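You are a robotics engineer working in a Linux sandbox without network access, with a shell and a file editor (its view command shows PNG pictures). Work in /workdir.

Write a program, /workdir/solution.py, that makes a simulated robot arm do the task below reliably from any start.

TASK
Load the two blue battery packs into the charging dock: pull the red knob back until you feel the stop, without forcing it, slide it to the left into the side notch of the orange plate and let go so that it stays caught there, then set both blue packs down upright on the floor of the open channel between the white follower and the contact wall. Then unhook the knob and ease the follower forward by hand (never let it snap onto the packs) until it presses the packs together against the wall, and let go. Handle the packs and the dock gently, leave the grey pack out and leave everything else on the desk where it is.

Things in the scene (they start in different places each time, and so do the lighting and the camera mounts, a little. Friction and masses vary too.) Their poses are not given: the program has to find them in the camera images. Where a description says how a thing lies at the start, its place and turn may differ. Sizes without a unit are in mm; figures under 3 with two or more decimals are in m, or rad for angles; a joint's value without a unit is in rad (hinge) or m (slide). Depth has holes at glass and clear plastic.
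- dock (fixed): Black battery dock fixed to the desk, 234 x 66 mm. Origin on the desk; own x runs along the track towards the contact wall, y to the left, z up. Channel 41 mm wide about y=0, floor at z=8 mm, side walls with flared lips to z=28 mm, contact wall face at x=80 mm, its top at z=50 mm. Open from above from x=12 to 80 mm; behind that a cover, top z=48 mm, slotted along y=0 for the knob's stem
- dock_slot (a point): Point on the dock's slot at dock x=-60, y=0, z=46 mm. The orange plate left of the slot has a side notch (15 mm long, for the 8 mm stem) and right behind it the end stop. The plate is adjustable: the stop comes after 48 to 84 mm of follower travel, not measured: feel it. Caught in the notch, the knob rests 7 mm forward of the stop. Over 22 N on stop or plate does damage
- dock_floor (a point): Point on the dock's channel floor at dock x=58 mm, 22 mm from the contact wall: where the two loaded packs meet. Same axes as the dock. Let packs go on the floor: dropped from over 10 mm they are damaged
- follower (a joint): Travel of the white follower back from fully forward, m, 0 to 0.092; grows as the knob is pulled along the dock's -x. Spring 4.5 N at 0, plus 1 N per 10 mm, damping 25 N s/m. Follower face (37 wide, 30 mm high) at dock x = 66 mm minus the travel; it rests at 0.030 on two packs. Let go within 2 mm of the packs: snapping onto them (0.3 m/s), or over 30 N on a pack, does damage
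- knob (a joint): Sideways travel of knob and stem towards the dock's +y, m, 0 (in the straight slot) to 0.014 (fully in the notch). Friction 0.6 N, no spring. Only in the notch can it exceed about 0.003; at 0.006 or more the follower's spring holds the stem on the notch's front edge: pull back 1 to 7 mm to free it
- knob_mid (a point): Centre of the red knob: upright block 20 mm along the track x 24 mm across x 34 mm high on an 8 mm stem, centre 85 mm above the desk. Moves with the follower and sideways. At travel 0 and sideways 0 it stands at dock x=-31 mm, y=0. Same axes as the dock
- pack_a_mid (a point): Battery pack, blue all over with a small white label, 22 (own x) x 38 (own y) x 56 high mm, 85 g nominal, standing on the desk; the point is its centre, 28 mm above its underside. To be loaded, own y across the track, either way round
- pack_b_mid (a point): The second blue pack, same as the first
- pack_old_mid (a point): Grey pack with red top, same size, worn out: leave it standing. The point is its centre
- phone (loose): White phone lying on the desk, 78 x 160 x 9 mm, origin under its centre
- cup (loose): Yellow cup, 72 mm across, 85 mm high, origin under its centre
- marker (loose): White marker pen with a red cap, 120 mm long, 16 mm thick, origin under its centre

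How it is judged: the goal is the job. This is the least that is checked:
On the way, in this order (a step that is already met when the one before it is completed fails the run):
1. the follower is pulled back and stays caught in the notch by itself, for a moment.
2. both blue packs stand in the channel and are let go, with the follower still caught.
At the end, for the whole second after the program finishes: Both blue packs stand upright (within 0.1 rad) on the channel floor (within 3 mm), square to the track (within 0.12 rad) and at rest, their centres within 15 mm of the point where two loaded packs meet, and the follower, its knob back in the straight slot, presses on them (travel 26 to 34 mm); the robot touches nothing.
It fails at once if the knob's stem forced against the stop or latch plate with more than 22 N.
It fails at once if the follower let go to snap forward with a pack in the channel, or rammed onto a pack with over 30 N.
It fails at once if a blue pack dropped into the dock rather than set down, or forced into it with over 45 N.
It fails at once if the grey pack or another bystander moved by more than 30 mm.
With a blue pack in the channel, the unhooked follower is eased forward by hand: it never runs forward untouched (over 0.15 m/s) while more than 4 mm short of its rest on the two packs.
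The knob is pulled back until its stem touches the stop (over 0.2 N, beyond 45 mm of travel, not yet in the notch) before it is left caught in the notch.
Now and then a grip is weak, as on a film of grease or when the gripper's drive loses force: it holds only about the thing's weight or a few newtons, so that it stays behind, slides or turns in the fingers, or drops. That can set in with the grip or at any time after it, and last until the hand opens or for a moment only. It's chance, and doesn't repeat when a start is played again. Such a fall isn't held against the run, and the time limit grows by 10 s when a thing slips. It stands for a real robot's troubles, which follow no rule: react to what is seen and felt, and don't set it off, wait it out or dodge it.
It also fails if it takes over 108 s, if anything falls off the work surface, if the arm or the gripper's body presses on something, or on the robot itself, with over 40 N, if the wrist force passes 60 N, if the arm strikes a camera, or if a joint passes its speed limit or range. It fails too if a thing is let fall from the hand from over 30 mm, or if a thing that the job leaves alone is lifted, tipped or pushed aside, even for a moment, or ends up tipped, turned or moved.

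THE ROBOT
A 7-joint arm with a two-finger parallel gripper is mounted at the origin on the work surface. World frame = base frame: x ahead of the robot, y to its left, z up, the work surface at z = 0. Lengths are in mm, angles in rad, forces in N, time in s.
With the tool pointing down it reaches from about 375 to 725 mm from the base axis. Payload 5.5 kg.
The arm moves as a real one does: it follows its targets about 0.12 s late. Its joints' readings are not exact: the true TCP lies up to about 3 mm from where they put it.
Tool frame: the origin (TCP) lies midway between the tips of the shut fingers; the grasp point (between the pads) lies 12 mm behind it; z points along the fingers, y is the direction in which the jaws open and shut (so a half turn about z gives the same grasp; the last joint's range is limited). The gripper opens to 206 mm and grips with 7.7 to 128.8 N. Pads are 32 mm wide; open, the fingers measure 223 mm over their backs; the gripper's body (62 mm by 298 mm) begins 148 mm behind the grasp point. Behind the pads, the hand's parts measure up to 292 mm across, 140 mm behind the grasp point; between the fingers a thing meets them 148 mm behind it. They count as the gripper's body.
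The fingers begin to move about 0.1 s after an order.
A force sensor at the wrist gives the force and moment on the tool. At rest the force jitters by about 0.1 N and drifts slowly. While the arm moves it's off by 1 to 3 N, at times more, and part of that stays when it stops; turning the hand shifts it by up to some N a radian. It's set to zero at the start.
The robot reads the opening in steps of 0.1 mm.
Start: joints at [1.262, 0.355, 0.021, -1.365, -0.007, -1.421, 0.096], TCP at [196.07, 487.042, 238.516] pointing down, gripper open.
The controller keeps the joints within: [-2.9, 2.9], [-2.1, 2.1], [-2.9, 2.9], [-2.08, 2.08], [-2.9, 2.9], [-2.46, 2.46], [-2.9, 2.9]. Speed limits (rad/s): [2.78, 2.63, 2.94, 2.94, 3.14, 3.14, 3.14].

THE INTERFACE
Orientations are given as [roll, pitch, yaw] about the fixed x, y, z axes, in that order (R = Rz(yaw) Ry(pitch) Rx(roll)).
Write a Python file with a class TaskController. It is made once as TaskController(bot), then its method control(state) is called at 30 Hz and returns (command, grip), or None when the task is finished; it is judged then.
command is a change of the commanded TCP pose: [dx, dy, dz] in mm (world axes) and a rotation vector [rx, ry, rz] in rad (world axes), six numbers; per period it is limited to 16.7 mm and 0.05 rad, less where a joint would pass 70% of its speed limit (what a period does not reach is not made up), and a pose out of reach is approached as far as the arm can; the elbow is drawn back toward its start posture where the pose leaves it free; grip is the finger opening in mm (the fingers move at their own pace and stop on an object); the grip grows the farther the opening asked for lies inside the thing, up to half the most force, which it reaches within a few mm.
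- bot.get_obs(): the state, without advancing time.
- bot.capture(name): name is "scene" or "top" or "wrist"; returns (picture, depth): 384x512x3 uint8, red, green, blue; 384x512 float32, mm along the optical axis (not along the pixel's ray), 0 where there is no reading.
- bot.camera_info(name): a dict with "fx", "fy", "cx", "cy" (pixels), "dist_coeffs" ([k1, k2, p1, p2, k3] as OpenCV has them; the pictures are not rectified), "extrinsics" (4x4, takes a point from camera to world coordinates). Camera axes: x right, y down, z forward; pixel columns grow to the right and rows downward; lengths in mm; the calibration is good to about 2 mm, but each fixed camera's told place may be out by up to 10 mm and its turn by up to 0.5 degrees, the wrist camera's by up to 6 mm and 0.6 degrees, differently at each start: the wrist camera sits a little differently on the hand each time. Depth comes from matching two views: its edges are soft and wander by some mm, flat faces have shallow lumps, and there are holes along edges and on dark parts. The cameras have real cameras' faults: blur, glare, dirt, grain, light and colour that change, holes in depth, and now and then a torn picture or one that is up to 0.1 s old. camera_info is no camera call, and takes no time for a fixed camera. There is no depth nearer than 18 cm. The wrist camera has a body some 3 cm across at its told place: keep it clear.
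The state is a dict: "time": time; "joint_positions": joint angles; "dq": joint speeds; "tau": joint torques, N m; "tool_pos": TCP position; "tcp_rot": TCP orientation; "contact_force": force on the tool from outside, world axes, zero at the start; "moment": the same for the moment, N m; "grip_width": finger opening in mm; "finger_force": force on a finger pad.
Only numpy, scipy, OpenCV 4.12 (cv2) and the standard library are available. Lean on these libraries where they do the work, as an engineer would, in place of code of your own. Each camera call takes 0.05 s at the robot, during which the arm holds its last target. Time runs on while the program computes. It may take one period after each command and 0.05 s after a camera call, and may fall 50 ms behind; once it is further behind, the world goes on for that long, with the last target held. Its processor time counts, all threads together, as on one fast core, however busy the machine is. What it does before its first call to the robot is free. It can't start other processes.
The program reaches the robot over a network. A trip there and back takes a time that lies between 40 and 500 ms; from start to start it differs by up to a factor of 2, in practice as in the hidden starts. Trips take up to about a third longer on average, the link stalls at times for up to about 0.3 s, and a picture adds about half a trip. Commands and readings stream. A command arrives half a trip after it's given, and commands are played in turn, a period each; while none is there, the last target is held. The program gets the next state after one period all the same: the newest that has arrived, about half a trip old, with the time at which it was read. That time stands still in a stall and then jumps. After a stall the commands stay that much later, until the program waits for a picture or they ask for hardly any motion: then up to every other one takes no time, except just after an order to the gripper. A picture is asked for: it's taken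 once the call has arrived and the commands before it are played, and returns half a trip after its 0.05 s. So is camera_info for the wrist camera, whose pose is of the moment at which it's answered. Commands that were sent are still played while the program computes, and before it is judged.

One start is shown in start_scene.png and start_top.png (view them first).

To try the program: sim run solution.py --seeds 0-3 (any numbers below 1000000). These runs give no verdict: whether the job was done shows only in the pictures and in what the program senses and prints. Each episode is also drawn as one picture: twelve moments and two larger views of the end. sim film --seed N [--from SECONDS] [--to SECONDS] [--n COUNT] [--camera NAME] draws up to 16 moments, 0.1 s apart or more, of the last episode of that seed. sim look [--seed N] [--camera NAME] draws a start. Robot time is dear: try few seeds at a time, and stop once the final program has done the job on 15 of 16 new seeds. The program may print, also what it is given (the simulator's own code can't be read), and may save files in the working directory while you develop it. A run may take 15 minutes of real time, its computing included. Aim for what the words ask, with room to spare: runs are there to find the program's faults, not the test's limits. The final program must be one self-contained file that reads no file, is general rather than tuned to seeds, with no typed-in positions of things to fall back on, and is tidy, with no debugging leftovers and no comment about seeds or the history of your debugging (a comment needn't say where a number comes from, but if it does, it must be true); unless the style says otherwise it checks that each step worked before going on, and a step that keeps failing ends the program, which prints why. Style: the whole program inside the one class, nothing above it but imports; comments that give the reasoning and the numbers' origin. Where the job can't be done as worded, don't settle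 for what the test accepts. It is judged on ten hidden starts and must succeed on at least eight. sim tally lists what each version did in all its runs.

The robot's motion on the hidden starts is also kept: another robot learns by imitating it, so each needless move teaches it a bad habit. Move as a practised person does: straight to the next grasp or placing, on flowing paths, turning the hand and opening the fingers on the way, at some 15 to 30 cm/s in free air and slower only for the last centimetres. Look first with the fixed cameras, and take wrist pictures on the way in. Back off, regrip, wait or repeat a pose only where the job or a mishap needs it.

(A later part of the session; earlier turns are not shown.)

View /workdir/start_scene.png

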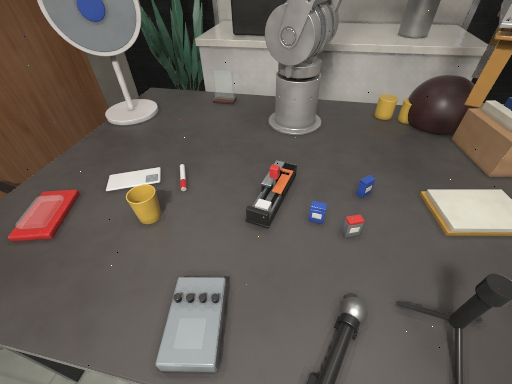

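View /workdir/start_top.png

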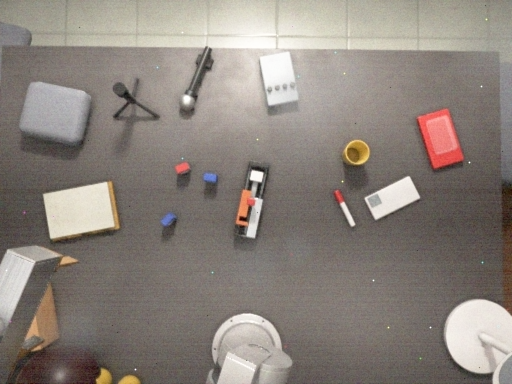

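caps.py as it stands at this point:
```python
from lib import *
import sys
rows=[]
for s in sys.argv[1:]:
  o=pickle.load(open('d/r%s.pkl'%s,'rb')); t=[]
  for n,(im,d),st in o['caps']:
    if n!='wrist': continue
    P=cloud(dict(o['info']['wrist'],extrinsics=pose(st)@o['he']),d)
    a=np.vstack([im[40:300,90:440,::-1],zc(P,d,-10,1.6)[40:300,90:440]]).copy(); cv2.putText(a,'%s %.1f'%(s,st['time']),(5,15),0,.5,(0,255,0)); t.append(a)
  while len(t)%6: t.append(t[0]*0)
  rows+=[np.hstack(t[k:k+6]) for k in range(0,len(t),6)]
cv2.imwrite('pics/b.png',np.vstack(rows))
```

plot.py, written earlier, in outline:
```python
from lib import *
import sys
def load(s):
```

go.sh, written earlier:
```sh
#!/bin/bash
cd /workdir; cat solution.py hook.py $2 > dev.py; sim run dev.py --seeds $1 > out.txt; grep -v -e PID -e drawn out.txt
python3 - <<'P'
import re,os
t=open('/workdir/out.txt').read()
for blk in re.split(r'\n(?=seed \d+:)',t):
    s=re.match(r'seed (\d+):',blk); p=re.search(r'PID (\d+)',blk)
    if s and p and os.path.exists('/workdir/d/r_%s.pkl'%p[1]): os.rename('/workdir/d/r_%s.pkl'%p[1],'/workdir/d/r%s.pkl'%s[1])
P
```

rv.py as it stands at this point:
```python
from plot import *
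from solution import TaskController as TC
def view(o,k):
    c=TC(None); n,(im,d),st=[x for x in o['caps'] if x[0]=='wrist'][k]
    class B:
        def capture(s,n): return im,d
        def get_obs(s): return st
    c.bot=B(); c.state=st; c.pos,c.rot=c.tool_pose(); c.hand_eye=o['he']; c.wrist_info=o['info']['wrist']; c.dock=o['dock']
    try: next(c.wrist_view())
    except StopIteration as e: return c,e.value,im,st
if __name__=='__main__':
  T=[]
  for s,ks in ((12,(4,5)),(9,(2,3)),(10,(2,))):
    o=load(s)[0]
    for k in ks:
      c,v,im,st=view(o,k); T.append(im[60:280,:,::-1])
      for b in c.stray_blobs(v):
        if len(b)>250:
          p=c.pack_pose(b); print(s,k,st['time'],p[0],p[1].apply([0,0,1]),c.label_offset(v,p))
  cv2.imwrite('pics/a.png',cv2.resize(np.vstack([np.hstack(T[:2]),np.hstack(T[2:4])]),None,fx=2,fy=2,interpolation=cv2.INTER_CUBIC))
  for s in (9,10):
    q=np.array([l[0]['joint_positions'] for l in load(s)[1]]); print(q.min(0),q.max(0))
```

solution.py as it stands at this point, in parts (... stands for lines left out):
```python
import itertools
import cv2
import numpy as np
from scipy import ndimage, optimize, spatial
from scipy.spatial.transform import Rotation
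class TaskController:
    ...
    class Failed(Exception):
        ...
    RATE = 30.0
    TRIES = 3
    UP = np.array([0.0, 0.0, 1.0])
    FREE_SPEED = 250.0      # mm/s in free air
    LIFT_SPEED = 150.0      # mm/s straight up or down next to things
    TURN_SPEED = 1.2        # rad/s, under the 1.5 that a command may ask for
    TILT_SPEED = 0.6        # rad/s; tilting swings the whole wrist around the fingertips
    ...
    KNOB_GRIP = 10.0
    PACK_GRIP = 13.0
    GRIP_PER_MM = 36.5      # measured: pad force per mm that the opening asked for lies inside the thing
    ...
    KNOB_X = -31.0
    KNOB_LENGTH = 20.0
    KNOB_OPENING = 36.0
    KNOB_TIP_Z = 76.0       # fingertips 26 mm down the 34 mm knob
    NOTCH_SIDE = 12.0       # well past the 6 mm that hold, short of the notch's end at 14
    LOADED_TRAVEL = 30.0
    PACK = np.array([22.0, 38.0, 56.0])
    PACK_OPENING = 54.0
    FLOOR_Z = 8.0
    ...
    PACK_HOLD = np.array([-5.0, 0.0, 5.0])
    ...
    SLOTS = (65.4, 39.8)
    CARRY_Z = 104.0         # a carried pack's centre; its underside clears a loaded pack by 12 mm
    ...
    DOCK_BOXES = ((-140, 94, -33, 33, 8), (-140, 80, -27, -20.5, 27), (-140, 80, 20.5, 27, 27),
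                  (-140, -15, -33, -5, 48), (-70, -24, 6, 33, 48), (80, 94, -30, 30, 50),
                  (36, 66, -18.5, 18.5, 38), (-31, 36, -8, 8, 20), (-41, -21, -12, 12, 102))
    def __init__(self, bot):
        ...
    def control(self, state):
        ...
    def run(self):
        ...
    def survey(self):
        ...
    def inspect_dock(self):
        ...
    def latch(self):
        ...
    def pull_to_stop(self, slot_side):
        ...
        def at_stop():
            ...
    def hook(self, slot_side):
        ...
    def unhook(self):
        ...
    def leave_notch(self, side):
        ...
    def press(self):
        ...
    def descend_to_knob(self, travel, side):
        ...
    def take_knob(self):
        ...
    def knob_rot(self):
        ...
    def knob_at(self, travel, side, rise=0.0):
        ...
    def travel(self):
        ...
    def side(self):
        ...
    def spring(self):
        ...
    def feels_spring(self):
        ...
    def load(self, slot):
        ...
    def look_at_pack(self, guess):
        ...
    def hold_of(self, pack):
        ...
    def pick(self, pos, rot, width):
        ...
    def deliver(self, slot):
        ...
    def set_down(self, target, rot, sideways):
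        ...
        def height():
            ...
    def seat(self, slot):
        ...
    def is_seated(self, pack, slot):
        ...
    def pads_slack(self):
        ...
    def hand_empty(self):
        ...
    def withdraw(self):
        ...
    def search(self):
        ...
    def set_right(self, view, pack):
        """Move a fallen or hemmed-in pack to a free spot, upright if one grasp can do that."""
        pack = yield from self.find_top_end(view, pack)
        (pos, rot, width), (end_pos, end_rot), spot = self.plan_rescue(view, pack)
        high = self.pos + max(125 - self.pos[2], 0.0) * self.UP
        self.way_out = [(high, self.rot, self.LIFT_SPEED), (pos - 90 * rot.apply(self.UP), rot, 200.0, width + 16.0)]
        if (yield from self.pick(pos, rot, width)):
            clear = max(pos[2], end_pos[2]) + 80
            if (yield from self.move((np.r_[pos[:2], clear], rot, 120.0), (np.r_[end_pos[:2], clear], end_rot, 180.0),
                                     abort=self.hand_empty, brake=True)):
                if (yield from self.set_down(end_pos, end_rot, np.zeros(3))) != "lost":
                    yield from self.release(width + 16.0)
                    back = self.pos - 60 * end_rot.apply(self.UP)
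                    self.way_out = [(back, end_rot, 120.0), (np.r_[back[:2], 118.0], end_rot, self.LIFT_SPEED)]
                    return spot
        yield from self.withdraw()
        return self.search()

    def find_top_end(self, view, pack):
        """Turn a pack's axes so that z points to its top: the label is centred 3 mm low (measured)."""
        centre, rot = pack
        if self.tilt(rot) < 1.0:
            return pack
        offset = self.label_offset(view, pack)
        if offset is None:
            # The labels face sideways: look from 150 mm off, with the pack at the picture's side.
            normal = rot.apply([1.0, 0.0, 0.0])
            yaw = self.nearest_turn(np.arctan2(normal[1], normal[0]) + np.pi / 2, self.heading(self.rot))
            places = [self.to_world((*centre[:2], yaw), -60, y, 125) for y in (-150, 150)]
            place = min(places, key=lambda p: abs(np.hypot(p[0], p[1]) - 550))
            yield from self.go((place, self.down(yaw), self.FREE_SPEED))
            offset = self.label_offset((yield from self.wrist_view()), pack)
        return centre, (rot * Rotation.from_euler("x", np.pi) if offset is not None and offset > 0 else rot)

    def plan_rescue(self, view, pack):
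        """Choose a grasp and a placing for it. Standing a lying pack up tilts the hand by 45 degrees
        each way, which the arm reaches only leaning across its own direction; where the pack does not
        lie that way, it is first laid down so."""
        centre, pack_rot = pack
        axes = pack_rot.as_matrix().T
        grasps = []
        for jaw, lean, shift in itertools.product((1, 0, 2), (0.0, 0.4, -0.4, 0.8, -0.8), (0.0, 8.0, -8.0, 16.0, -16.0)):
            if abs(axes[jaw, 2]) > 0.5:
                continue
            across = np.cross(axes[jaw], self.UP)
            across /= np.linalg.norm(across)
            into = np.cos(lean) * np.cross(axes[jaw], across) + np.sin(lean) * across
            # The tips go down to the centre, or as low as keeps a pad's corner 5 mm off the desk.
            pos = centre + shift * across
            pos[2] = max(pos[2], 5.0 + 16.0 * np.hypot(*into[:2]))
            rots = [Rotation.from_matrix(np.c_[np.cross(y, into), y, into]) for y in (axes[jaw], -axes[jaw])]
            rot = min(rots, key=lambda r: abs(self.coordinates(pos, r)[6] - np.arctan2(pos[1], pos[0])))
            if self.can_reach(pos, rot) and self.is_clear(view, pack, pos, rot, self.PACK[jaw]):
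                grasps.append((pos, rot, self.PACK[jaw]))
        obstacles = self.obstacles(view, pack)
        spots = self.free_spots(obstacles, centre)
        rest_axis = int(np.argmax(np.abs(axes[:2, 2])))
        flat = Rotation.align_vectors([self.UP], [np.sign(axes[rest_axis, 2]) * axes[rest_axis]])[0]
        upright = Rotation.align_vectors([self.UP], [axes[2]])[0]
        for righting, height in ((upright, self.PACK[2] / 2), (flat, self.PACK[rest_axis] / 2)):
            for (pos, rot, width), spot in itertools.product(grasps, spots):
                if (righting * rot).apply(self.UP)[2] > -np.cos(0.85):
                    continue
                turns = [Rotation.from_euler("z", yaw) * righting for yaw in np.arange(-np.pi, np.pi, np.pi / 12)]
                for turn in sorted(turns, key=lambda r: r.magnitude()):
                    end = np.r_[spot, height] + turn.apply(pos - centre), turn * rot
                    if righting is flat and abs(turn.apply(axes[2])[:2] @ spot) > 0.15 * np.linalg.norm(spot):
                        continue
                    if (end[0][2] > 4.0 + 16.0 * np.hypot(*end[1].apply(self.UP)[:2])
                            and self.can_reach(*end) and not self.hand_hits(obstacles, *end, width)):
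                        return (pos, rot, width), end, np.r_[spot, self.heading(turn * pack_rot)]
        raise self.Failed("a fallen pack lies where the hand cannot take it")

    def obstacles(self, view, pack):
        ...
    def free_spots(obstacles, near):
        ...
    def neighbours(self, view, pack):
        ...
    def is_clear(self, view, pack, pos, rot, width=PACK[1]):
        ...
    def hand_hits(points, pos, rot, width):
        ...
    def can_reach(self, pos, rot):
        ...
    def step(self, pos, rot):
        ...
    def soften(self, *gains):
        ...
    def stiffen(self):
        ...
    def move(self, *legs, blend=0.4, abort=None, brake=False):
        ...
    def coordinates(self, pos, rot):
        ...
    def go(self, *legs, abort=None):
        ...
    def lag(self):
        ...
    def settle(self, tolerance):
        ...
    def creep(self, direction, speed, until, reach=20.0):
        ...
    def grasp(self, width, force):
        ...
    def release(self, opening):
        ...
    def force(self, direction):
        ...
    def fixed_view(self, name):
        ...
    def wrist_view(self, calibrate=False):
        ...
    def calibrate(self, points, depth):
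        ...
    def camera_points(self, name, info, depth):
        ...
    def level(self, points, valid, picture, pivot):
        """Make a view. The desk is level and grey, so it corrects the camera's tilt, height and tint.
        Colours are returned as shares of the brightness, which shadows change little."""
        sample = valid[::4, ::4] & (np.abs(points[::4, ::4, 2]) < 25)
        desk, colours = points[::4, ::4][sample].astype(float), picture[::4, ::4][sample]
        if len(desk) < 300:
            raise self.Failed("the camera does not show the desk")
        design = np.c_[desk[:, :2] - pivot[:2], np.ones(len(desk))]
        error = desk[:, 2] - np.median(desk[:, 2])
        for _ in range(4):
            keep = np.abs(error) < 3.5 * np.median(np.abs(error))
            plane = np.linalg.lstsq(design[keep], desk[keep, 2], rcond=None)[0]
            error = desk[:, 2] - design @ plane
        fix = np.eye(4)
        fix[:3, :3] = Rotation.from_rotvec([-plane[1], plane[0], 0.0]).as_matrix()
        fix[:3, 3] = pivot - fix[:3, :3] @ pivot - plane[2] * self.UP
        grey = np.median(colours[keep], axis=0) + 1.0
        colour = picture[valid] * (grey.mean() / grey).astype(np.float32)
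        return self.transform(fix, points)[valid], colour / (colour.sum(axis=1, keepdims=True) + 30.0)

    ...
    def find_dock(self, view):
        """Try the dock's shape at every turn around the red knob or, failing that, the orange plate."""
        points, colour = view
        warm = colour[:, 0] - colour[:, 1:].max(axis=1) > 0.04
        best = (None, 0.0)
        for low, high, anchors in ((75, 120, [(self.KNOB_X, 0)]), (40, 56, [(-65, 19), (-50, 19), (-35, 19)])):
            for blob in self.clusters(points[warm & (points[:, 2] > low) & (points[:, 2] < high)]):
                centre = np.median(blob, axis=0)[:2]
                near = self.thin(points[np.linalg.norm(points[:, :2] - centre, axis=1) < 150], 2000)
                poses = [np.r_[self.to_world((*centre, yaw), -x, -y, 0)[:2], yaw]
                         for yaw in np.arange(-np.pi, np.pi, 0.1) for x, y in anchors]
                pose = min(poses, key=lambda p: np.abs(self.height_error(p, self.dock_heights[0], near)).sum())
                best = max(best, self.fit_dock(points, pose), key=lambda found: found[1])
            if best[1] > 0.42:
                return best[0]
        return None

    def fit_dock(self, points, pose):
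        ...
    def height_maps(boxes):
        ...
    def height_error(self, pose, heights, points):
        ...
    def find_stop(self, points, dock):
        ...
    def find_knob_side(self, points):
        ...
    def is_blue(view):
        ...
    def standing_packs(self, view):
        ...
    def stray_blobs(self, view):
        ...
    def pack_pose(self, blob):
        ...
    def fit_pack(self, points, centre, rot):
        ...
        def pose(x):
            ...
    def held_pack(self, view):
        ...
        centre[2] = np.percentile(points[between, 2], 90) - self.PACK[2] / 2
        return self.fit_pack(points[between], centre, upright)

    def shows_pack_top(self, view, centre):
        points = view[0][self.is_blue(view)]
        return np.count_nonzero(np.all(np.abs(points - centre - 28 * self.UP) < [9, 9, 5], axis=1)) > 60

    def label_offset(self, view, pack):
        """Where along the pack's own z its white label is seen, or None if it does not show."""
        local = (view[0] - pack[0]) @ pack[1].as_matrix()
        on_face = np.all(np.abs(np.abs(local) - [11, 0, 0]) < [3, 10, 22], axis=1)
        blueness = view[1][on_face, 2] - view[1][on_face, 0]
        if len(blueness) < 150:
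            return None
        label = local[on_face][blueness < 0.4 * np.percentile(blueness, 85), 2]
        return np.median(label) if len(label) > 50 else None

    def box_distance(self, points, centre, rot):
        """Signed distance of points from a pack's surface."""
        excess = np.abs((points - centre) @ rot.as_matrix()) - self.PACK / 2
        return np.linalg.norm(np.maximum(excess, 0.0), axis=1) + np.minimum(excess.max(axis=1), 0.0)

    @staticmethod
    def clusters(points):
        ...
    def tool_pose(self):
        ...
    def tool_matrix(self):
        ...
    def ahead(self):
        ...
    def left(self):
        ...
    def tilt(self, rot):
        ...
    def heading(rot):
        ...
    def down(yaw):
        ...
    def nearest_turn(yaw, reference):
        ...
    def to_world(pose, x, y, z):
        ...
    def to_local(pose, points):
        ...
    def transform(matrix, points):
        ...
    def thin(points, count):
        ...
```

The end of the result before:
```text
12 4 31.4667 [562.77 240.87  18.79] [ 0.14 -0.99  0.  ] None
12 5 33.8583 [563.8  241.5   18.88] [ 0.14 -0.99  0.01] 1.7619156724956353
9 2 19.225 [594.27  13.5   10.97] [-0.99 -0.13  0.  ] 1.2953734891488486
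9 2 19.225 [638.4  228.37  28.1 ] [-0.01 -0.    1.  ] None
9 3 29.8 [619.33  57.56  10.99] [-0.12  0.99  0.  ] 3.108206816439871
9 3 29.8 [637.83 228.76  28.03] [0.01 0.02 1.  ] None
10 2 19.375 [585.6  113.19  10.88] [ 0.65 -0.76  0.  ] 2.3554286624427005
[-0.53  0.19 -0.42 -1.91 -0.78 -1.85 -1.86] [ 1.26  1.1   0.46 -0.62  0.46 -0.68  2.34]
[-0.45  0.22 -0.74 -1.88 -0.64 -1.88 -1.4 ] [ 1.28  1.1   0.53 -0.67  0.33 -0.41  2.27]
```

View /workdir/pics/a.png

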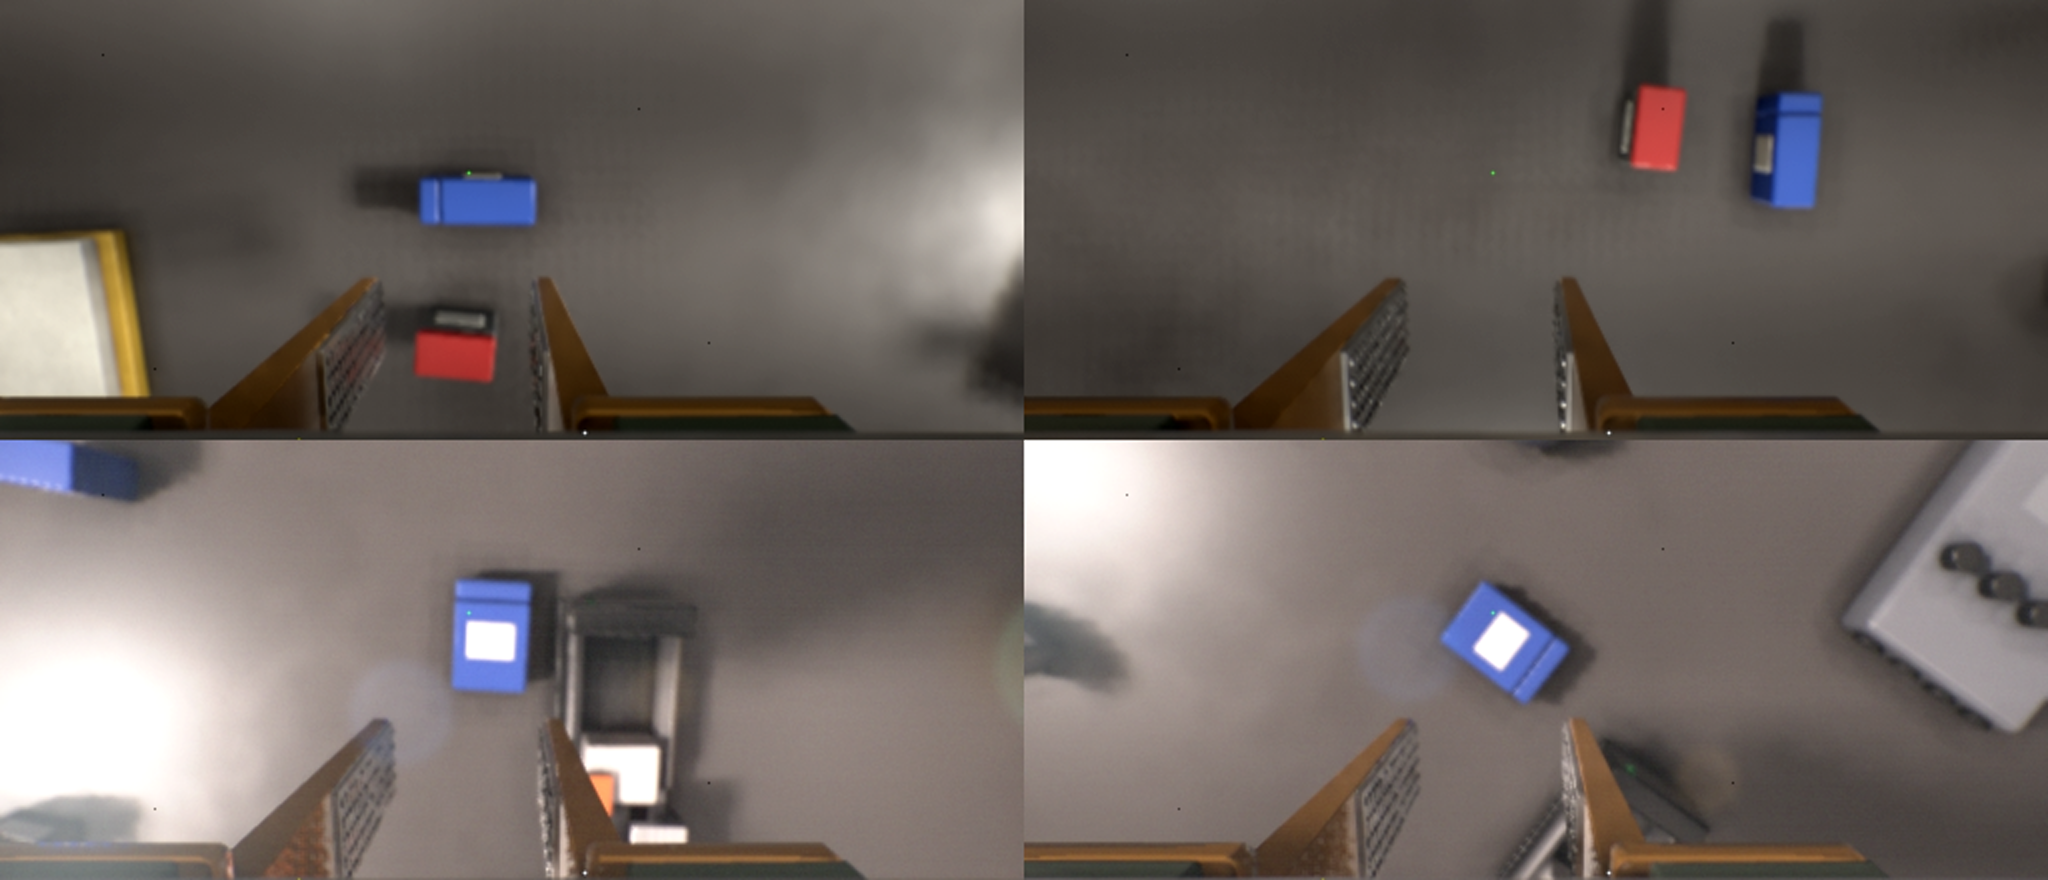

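```bash
cd /workdir; python3 - <<'E'
s=open('solution.py').read()
def rep(a,b,new):
    global s
    i=s.index(a); j=s.index(b,i); s=s[:i]+new+s[j:]
def sub(a,b):
    global s
    assert a in s,a
    s=s.replace(a,b)
rep("    def find_top_end","    def plan_rescue","")
sub("        pack = yield from self.find_top_end(view, pack)\n","        pack = self.top_end_up(view, pack)\n")
rep("    def label_offset","    def box_distance",'''    def top_end_up(self, view, pack):
        """Turn a lying pack's axes so that z points to its top. As measured in wrist pictures, the lid's
        dark seam runs round it 19 mm above the centre, and the label is centred 2 mm below."""
        centre, rot = pack
        local = (view[0] - centre) @ rot.as_matrix()
        height = np.abs(rot.as_matrix()[2]) @ self.PACK / 2
        inner = np.count_nonzero(np.abs(local) > self.PACK / 2 - 3, axis=1) == 1
        on_face = inner & (np.abs(self.box_distance(view[0], *pack)) < 3) & (view[0][:, 2] > centre[2] + height - 4)
        if self.tilt(rot) < 1.0 or np.count_nonzero(on_face) < 300:
            return pack
        along, colour = local[on_face, 2], view[1][on_face]
        profile = np.array([np.average(colour[:, 3], weights=np.exp(-(along - z) ** 2) + 1e-9) for z in range(-24, 25)])
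        dip = 1 - profile / ndimage.grey_closing(profile, 7)
        evidence = (dip[-9:].max() - dip[:9].max()) / 0.05
        label = along[colour[:, 2] - colour[:, 0] < 0.05]
        if len(label) > 150:
            evidence -= np.median(label) / 2
        return pack if evidence > 0 else (centre, rot * Rotation.from_euler("x", np.pi))

''')
sub('''Colours are returned as shares of the brightness, which shadows change little."""''','''A colour is the shares of red, green and blue, which shadows change little, then the brightness."""''')
sub('''        return self.transform(fix, points)[valid], colour / (colour.sum(axis=1, keepdims=True) + 30.0)''','''        brightness = colour.sum(axis=1, keepdims=True) + 30.0
        return self.transform(fix, points)[valid], np.hstack([colour / brightness, brightness])''')
sub("colour[:, 1:].max","colour[:, 1:3].max")
open('solution.py','w').write(s)
open('sol_dbg.py','w').write(s.replace("        label = along[","        print(evidence,dip[:9],dip[-9:])\n        label = along["))
E
sed -i '/find_top_end/d' hook.py; sed -i 's/c.label_offset(v,p)/c.top_end_up(v,p)[1].apply([0,0,1])/; s/from solution/from sol_dbg/' rv.py; python3 rv.py
inj(){ (echo "MODE='$1';ANG=$2;WHICH=$3"; cat inj.txt) > x2.py; ./go.sh $4 x2.py; }; inj y 0.75 2 12;  inj z 85 2 13; inj z 95 1 14
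```

```text
-2.967001118316801 [0.08 0.07 0.05 0.   0.   0.04 0.17 0.17 0.08] [0.02 0.   0.   0.   0.   0.   0.01 0.02 0.01]
12 4 31.4667 [562.77 240.87  18.79] [ 0.14 -0.99  0.  ] [-0.14  0.99 -0.  ]
-3.8667790545635783 [0.01 0.01 0.   0.   0.05 0.14 0.21 0.18 0.09] [0.   0.01 0.   0.   0.   0.01 0.01 0.   0.  ]
12 5 33.8583 [563.8  241.5   18.88] [ 0.14 -0.99  0.01] [-0.14  0.99 -0.01]
-3.5783386989012222 [0.01 0.   0.   0.04 0.11 0.18 0.19 0.12 0.04] [0.01 0.01 0.   0.   0.   0.   0.   0.   0.01]
9 2 19.225 [594.27  13.5   10.97] [-0.99 -0.13  0.  ] [ 0.99  0.13 -0.  ]
9 2 19.225 [638.4  228.37  28.1 ] [-0.01 -0.    1.  ] [-0.01 -0.    1.  ]
-2.8504626365974306 [0.04 0.02 0.01 0.   0.   0.   0.09 0.15 0.14] [0.01 0.01 0.01 0.01 0.   0.   0.   0.   0.  ]
9 3 29.8 [619.33  57.56  10.99] [-0.12  0.99  0.  ] [ 0.12 -0.99 -0.  ]
9 3 29.8 [637.83 228.76  28.03] [0.01 0.02 1.  ] [0.01 0.02 1.  ]
-4.17211958982882 [0.   0.   0.   0.   0.07 0.16 0.21 0.18 0.08] [0.   0.   0.   0.   0.   0.   0.   0.   0.01]
10 2 19.375 [585.6  113.19  10.88] [ 0.65 -0.76  0.  ] [-0.65  0.76 -0.  ]
[-0.53  0.19 -0.42 -1.91 -0.78 -1.85 -1.86] [ 1.26  1.1   0.46 -0.62  0.46 -0.68  2.34]
[-0.45  0.22 -0.74 -1.88 -0.64 -1.88 -1.4 ] [ 1.28  1.1   0.53 -0.67  0.33 -0.41  2.27]
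seed 12: ran (77.68 s, 0.45 s of it while the program computed)
  peaks (forces smoothed over 0.04 s; joint_speed as a share of its limit): {'wrist_N': 24.68, 'joint_speed': 0.54}
  printed:
      9.4 pull_to_stop (True, array([80.63, -0.46, 17.04, 80.63]))
      11.2 hook (True, array([73.09, 12.  ,  5.45, 80.63]))
      14.6 look_at_pack (array([628.94, 113.86,  27.89]), array([-0.  , -0.01, -0.66]))
      21.9 set_down ('down', array([60.16,  0.05]), 0.3)
      24.9 look_at_pack (array([568.79, 177.51,  27.84]), array([-0.  ,  0.01,  0.14]))
       TRUE top points to [ 0.09 -0.68  0.73]
    The pack slipped from the grip: looking for it.
      32.5 look_at_pack (array([563.62, 239.22,  18.98]), array([1.56, 0.01, 0.13]))
    The pack is not standing free: setting it right on the desk.
      39.5 set_down ('down', array([-124.7 ,  360.78]), 0.3)
      43.1 look_at_pack (array([579.51, 239.92,  18.85]), array([ 1.57, -0.01,  0.4 ]))
    The pack is not standing free: setting it right on the desk.
      52.8 set_down ('down', array([-203.07,  447.04]), -0.5)
      56.5 look_at_pack (array([521.64, 338.03,  27.97]), array([ 0.01, -0.02, -2.73]))
      64.5 set_down ('down', array([33.21,  0.41]), 0.2)
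      72.6 leave_notch (np.True_, array([70.4 , -0.29, 10.7 , 80.63]))
    Done: both packs are loaded and pressed against the wall.
1 run
seed 13: ran (50.34 s, 0.22 s of it while the program computed)
  peaks (forces smoothed over 0.04 s; joint_speed as a share of its limit): {'wrist_N': 35.52, 'joint_speed': 0.4}
  printed:
      9.4 pull_to_stop (True, array([81.17,  1.01, 16.92, 81.17]))
      11.2 hook (True, array([73.61, 12.46,  5.82, 81.17]))
      14.7 look_at_pack (array([548.78,  39.46,  27.82]), array([ 0.  , -0.  , -0.63]))
      21.8 set_down ('down', array([60.25,  0.29]), -0.3)
      25.1 look_at_pack (array([522.27, 156.42,  27.79]), array([-0.  , -0.01, -2.87]))
       inject 29.925
      30.6 set_down ('blocked', array([34.34, -0.5 ]), 22.0)
    The pack met something above the floor: lifting it to look again.
    The pack slipped from the grip: looking for it.
      33.4 look_at_pack (array([631.24, -89.78,  35.85]), array([-0.  ,  0.03,  0.09]))
    The pack slipped from the grip: looking for it.
      38.9 look_at_pack (array([635.68, -90.35,  36.08]), array([-0.02, -0.08, -0.02]))
      45.2 leave_notch (np.True_, array([70.98,  0.28, 10.54, 81.17]))
    Done: both packs are loaded and pressed against the wall.
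1 run
seed 14: stopped at 19.93 s: the force at the wrist passed 60 N (19.93 s, 0.37 s of it while the program computed)
  peaks (forces smoothed over 0.04 s; joint_speed as a share of its limit): {'wrist_N': 63.23, 'joint_speed': 0.46}
  printed:
      8.7 pull_to_stop (True, array([65.4 ,  0.89, 15.42, 65.4 ]))
      10.8 hook (True, array([57.74, 10.43,  4.38, 65.4 ]))
      14.3 look_at_pack (array([504.41, 119.66,  27.78]), array([ 0.  ,  0.01, -0.31]))
       inject 19.375
1 run
```

```bash
cd /workdir; python3 plot.py 13 29.6 31.5 1;  python3 plot.py 13 33.4 38.9 4; python3 caps.py 13; python3 -c "
from plot import *
print(load(13)[0]['dock'])"
```

View /workdir/pics/b.png

```text
29.62 [ 34.4   0.0 107.4] [ 34.4   1.7 108.2] F [ 1.8  1.6 -1.4] g 37.6 w 38.1 ff 15.8 load/deliver
29.66 [ 34.2   0.0 106.1] [ 34.4   1.4 108.2] F [ 1.9  1.7 -1.7] g 37.6 w 38.1 ff 15.8 load/deliver
29.69 [ 34.0   0.0 104.3] [ 34.4   1.2 108.2] F [ 1.9  1.6 -1.2] g 37.6 w 38.1 ff 15.8 load/deliver
29.73 [ 33.9   0.0 101.9] [ 34.4   1.0 108.2] F [ 1.8  1.9 -1.3] g 37.6 w 38.1 ff 15.8 load/deliver
29.76 [33.8  0.0 99.2] [ 34.4   0.8 108.3] F [ 1.6  2.0 -1.1] g 37.6 w 38.1 ff 15.8 load/deliver
29.79 [33.7  0.0 96.2] [ 34.5   0.5 108.3] F [ 1.8  1.8 -0.9] g 37.6 w 38.1 ff 15.8 load/deliver
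29.82 [33.7  0.0 93.0] [ 34.4   0.3 108.4] F [ 2.1  1.6 -1.1] g 37.6 w 38.1 ff 15.8 load/deliver
29.86 [33.6  0.0 89.6] [ 34.3   0.2 108.4] F [ 2.1  1.7 -0.8] g 37.6 w 38.1 ff 15.8 load/deliver
29.89 [33.6  0.0 86.3] [ 33.8   0.1 108.2] F [ 2.6  1.8 -0.4] g 37.6 w 38.1 ff 15.8 load/deliver
29.93 [33.6  0.0 83.1] [ 33.0   0.1 107.8] F [1.3 1.8 0.0] g 37.6 w 38.1 ff 15.8 load/deliver
29.96 [33.6  0.0 79.9] [ 32.3   0.1 107.0] F [0.9 1.6 0.4] g 37.6 w 38.1 ff 15.8 load/deliver
29.99 [33.6  0.0 76.9] [ 32.4   0.2 105.8] F [0.9 2.1 0.3] g 37.6 w 38.1 ff 15.8 load/deliver
30.02 [33.6  0.0 74.2] [ 32.9   0.3 104.3] F [ 1.5  1.9 -0.4] g 37.6 w 38.1 ff 15.8 load/deliver
30.05 [33.6  0.0 71.8] [ 33.3   0.4 103.1] F [ 1.6  1.6 -0.4] g 37.6 w 38.1 ff 15.8 load/deliver
30.09 [33.6  0.0 69.7] [ 33.9   0.4 100.8] F [ 1.8  1.9 -0.3] g 37.6 w 38.1 ff 15.8 load/deliver
30.12 [33.6  0.0 67.8] [34.1  0.3 98.5] F [ 1.8  1.7 -0.4] g 37.6 w 38.1 ff 15.8 load/deliver
30.16 [33.6  0.0 66.2] [34.2  0.3 95.6] F [ 1.5  1.8 -0.6] g 37.6 w 38.1 ff 15.8 load/deliver
30.19 [33.6  0.0 64.8] [34.1  0.2 92.2] F [1.7 1.9 0.3] g 37.6 w 38.1 ff 15.8 load/deliver
30.22 [33.6  0.0 63.4] [33.9  0.2 89.5] F [1.1 1.4 1.0] g 37.6 w 38.7 ff 0.0 load/deliver
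30.26 [33.6  0.0 62.1] [33.6  0.2 84.7] F [ 1.9  1.8 -0.1] g 37.6 w 39.4 ff 0.0 load/deliver
30.29 [33.6  0.0 60.7] [33.4  0.2 80.9] F [ 1.3  1.9 -0.6] g 37.6 w 39.7 ff 0.0 load/deliver
30.32 [33.6  0.0 59.4] [33.1  0.2 78.1] F [ 1.5  1.5 -0.4] g 37.6 w 39.8 ff 0.0 load/deliver
30.36 [33.6  0.0 58.1] [32.8  0.3 74.0] F [ 1.7  1.6 -0.6] g 37.6 w 40.0 ff 0.0 load/deliver
30.39 [33.6  0.0 56.7] [32.6  0.3 71.1] F [ 2.0  2.0 -0.7] g 37.6 w 40.0 ff 0.0 load/deliver
30.43 [33.6  0.0 55.4] [32.6  0.3 68.7] F [ 1.8  1.7 -0.9] g 37.6 w 40.0 ff 0.0 load/deliver
30.46 [33.6  0.0 54.1] [32.6  0.3 66.7] F [ 1.5  1.4 -0.9] g 37.6 w 39.1 ff 0.0 load/deliver
30.49 [33.6  0.0 52.7] [32.8  0.3 65.2] F [ 1.3  2.0 -1.0] g 37.6 w 38.4 ff 0.0 load/deliver
30.52 [33.6  0.0 51.4] [33.1  0.3 63.9] F [ 1.2  2.0 -0.5] g 37.6 w 37.9 ff 0.1 load/deliver
30.56 [33.6 -0.1 52.9] [33.6  0.1 62.9] F [ 2.7 -0.2 21.1] g 37.6 w 37.8 ff 10.1 load/deliver
30.59 [33.6 -0.1 52.9] [34.3 -0.5 62.3] F [-0.5  0.4 27.4] g 37.6 w 37.8 ff 20.2 load/deliver
30.62 [33.6 -0.1 53.1] [34.8 -0.9 62.0] F [-2.0 -0.7 31.9] g 37.6 w 37.8 ff 22.5 load/deliver
30.66 [33.6 -0.1 53.3] [35.3 -1.5 61.5] F [ 0.5 -5.7 10.3] g 37.6 w 37.6 ff 0.3 load/deliver
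30.69 [33.6 -0.1 53.4] [35.8 -1.4 60.4] F [0.8 4.2 8.2] g 37.6 w 37.8 ff 7.7 load/deliver
30.73 [33.6 -0.1 53.5] [35.9 -1.2 59.0] F [-0.7 -0.9 12.2] g 37.6 w 37.8 ff 9.8 load/deliver
30.76 [33.6 -0.1 53.6] [35.8 -1.0 57.5] F [ 1.6 -3.1 14.6] g 37.6 w 37.8 ff 10.8 load/deliver
30.79 [33.6 -0.1 53.6] [35.6 -1.0 56.0] F [ 2.5 -2.5 14.1] g 53.6 w 37.9 ff 11.1 load/withdraw/release
30.82 [33.6 -0.1 53.6] [35.2 -1.0 54.8] F [ 3.2 -0.7 13.8] g 53.6 w 37.9 ff 11.2 load/withdraw/release
30.86 [33.6 -0.1 53.6] [34.8 -1.0 54.2] F [ 2.8 -1.1 13.8] g 53.6 w 37.9 ff 11.2 load/withdraw/release
30.89 [33.6 -0.1 53.6] [34.7 -1.0 54.1] F [ 2.5 -1.2 14.4] g 53.6 w 37.9 ff 11.1 load/withdraw/release
30.93 [33.6 -0.1 53.6] [34.8 -1.0 54.0] F [ 2.5 -1.1 15.2] g 53.6 w 37.9 ff 11.0 load/withdraw/release
30.95 [33.6 -0.1 53.6] [34.9 -1.1 54.0] F [ 2.1 -1.0 16.4] g 53.6 w 37.9 ff 11.0 load/withdraw/release
30.99 [33.6 -0.1 53.6] [34.9 -1.1 54.0] F [ 1.1 -1.1 15.8] g 53.6 w 37.9 ff 11.0 load/withdraw/release
31.02 [33.6 -0.1 53.6] [35.0 -1.1 53.9] F [ 0.4 -1.6 15.8] g 53.6 w 37.9 ff 11.0 load/withdraw/release
31.05 [33.6 -0.1 53.6] [35.0 -1.1 53.9] F [-0.1 -0.8 16.0] g 53.6 w 37.9 ff 11.1 load/withdraw/release
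31.09 [33.6 -0.1 53.6] [35.0 -0.8 53.8] F [ 1.0  2.2 -1.4] g 53.6 w 39.7 ff 0.0 load/withdraw/release
31.12 [33.6 -0.1 53.6] [34.9 -0.6 53.7] F [2.8 1.5 1.6] g 53.6 w 43.5 ff 0.0 load/withdraw/move
31.16 [33.6 -0.1 53.8] [34.7 -0.1 53.4] F [2.1 1.7 0.9] g 53.6 w 49.4 ff 0.0 load/withdraw/move
31.19 [33.6 -0.1 54.4] [34.5  0.2 53.2] F [ 1.9  1.8 -0.0] g 53.6 w 51.4 ff 0.0 load/withdraw/move
31.23 [33.6 -0.1 55.4] [34.2  0.5 53.0] F [ 1.8  1.7 -0.2] g 53.6 w 52.6 ff 0.0 load/withdraw/move
31.26 [33.6 -0.1 57.2] [34.0  0.7 52.9] F [ 1.7  1.9 -0.1] g 53.6 w 53.1 ff 0.0 load/withdraw/move
31.29 [33.6 -0.1 59.7] [33.9  0.6 52.7] F [ 1.8  1.7 -0.2] g 53.6 w 53.4 ff 0.0 load/withdraw/move
31.32 [33.6 -0.1 62.9] [33.8  0.6 52.6] F [1.6 1.6 0.2] g 53.6 w 53.5 ff 0.0 load/withdraw/move
31.36 [33.6 -0.1 66.9] [33.8  0.5 52.5] F [1.6 1.4 0.0] g 53.6 w 53.5 ff 0.0 load/withdraw/move
31.39 [33.6 -0.1 71.3] [33.7  0.4 52.5] F [1.4 1.5 0.2] g 53.6 w 53.7 ff 0.0 load/withdraw/move
31.43 [33.6 -0.1 76.1] [33.7  0.4 52.4] F [1.7 1.5 0.0] g 53.6 w 53.7 ff 0.0 load/withdraw/move
31.46 [33.6 -0.1 81.1] [33.8  0.4 52.4] F [1.8 1.4 0.2] g 53.6 w 53.7 ff 0.0 load/withdraw/move
31.49 [33.6 -0.1 86.1] [33.8  0.4 52.4] F [ 1.5  1.3 -0.6] g 53.6 w 53.7 ff 0.0 load/withdraw/move
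33.43 [  4.6   5.3 117.8] [  4.6   5.0 119.2] F [1.6 1.6 0.1] g 54.0 w 53.9 ff 0.0 load/pick/go/move
33.56 [  8.6   4.0 113.7] [  4.7   5.5 119.2] F [ 1.6  1.7 -0.0] g 54.0 w 53.9 ff 0.0 load/pick/go/move
33.70 [ 19.6   0.5 102.1] [  4.8   5.7 119.2] F [ 1.3  1.7 -0.3] g 54.0 w 53.9 ff 0.0 load/pick/go/move
33.83 [31.8 -3.5 88.1] [  6.2   6.1 117.5] F [0.5 1.3 1.4] g 54.0 w 53.9 ff 0.0 load/pick/go/move
33.97 [37.5 -5.3 74.4] [ 14.5   5.8 108.9] F [1.0 2.0 1.0] g 54.0 w 53.9 ff 0.0 load/pick/go/move
34.10 [38.0 -5.5 61.1] [27.4  2.4 94.7] F [1.9 1.3 1.0] g 54.0 w 53.9 ff 0.0 load/pick/go/move
34.23 [38.0 -5.5 49.6] [36.8 -0.8 79.9] F [ 2.4  1.2 -0.2] g 54.0 w 53.9 ff 0.0 load/pick/go/move
34.37 [38.0 -5.5 42.9] [41.7 -2.4 67.9] F [2.0 1.8 0.6] g 54.0 w 53.9 ff 0.0 load/pick/go/move
34.49 [38.0 -5.5 40.9] [39.5 -2.0 55.6] F [0.8 1.5 0.5] g 54.0 w 53.9 ff 0.0 load/pick/go/move
34.63 [38.0 -5.5 40.8] [37.4 -3.1 44.9] F [ 1.2  1.9 -0.7] g 54.0 w 53.9 ff 0.0 load/pick/settle
34.77 [38.0 -5.5 40.8] [38.0 -5.5 41.6] F [ 1.2  1.6 -0.5] g 37.6 w 53.9 ff 0.0 load/pick/grasp
34.89 [38.0 -5.5 40.8] [38.4 -6.6 41.5] F [ 1.5  2.0 -0.1] g 37.6 w 53.9 ff 0.0 load/pick/grasp
35.02 [38.0 -5.5 40.8] [38.3 -5.3 41.5] F [-10.5  44.9  38.5] g 37.6 w 43.4 ff 21.1 load/pick/grasp
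35.17 [38.0 -5.5 40.8] [38.0 -3.7 41.4] F [-1.7 10.3  4.6] g 37.6 w 40.1 ff 64.4 load/pick/grasp
35.30 [38.0 -5.5 40.8] [38.0 -3.8 41.4] F [-1.5 10.6  4.0] g 37.6 w 40.1 ff 64.4 load/pick/grasp
35.43 [38.0 -5.5 40.8] [37.9 -3.8 41.4] F [-1.5 12.6  1.7] g 37.6 w 40.1 ff 64.4 load/pick/grasp
35.57 [38.0 -5.5 40.8] [37.8 -3.9 41.4] F [-0.5 14.3  7.9] g 37.6 w 40.1 ff 64.4 load/pick/grasp
35.70 [38.0 -5.5 40.8] [37.8 -3.9 41.4] F [-0.1 14.9  7.7] g 37.6 w 40.1 ff 64.4 load/pick/grasp
35.83 [38.0 -5.5 40.8] [37.7 -3.9 41.4] F [ 0.4 16.3  8.9] g 37.6 w 40.1 ff 64.4 load/pick/grasp
35.97 [38.0 -5.5 40.8] [37.7 -3.9 41.4] F [ 1.0 16.9  9.9] g 37.6 w 40.1 ff 64.4 load/pick/grasp
36.10 [38.0 -5.5 40.8] [37.6 -3.9 41.4] F [ 1.3 16.7 11.2] g 37.6 w 40.1 ff 64.4 load/pick/grasp
36.23 [38.0 -5.5 40.8] [37.6 -3.9 41.4] F [ 1.8 16.8 12.4] g 53.6 w 40.1 ff 64.4 load/withdraw/release
36.37 [38.0 -5.5 40.8] [37.6 -3.9 41.4] F [ 2.2 16.9 13.2] g 53.6 w 40.1 ff 64.4 load/withdraw/release
36.50 [38.0 -5.5 40.9] [37.4 -4.6 41.2] F [2.7 3.1 0.7] g 53.6 w 47.0 ff 0.0 load/withdraw/move
36.63 [38.0 -5.5 44.5] [36.8 -6.8 40.7] F [ 1.3  1.0 -0.1] g 53.6 w 53.2 ff 0.0 load/withdraw/move
36.77 [38.0 -5.5 58.6] [37.4 -7.0 40.7] F [1.1 1.4 0.1] g 53.6 w 53.7 ff 0.0 load/withdraw/move
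36.90 [38.0 -5.5 78.3] [39.1 -6.0 41.6] F [ 2.1  2.1 -0.6] g 53.6 w 53.7 ff 0.0 load/withdraw/move
37.03 [38.0 -5.5 98.2] [35.8 -6.4 47.9] F [-0.1  2.0 -2.0] g 53.6 w 53.7 ff 0.0 load/withdraw/move
37.17 [ 38.0  -5.5 113.3] [36.8 -7.5 68.6] F [1.3 1.2 0.7] g 53.6 w 53.7 ff 0.0 load/withdraw/move
37.30 [ 38.0  -5.5 117.9] [39.1 -6.5 91.6] F [1.0 2.0 0.6] g 53.6 w 53.7 ff 0.0 load/withdraw/move
37.75 [ 37.6  -5.4 118.0] [ 38.8  -4.3 118.8] F [ 1.0  1.5 -0.1] g 53.6 w 53.7 ff 0.0 load/g/look_at_pack/go/move
37.88 [ 28.5  -4.2 118.0] [ 38.8  -4.6 118.7] F [ 0.6  1.5 -0.1] g 54.0 w 53.7 ff 0.0 load/g/look_at_pack/go/move
38.01 [ 11.7  -2.1 118.0] [ 38.8  -4.5 118.7] F [ 0.9  1.7 -0.2] g 54.0 w 53.7 ff 0.0 load/g/look_at_pack/go/move
38.15 [  6.3  -1.4 118.0] [ 33.4  -4.9 118.1] F [ 2.7  1.9 -0.3] g 54.0 w 53.7 ff 0.0 load/g/look_at_pack/go/move
38.27 [  6.2  -1.4 118.0] [ 18.6  -4.9 117.2] F [ 1.2  1.1 -0.1] g 54.0 w 53.9 ff 0.0 load/g/look_at_pack/wrist_view/settle
38.42 [  6.2  -1.4 118.0] [  2.5  -4.2 117.8] F [-1.3  0.9 -0.3] g 54.0 w 53.9 ff 0.0 load/g/look_at_pack/wrist_view/settle
38.55 [  6.2  -1.4 118.0] [  4.3  -2.2 119.0] F [ 1.3  1.8 -0.2] g 54.0 w 53.9 ff 0.0 unhook/move
[589.45 -79.17  -0.15]
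```

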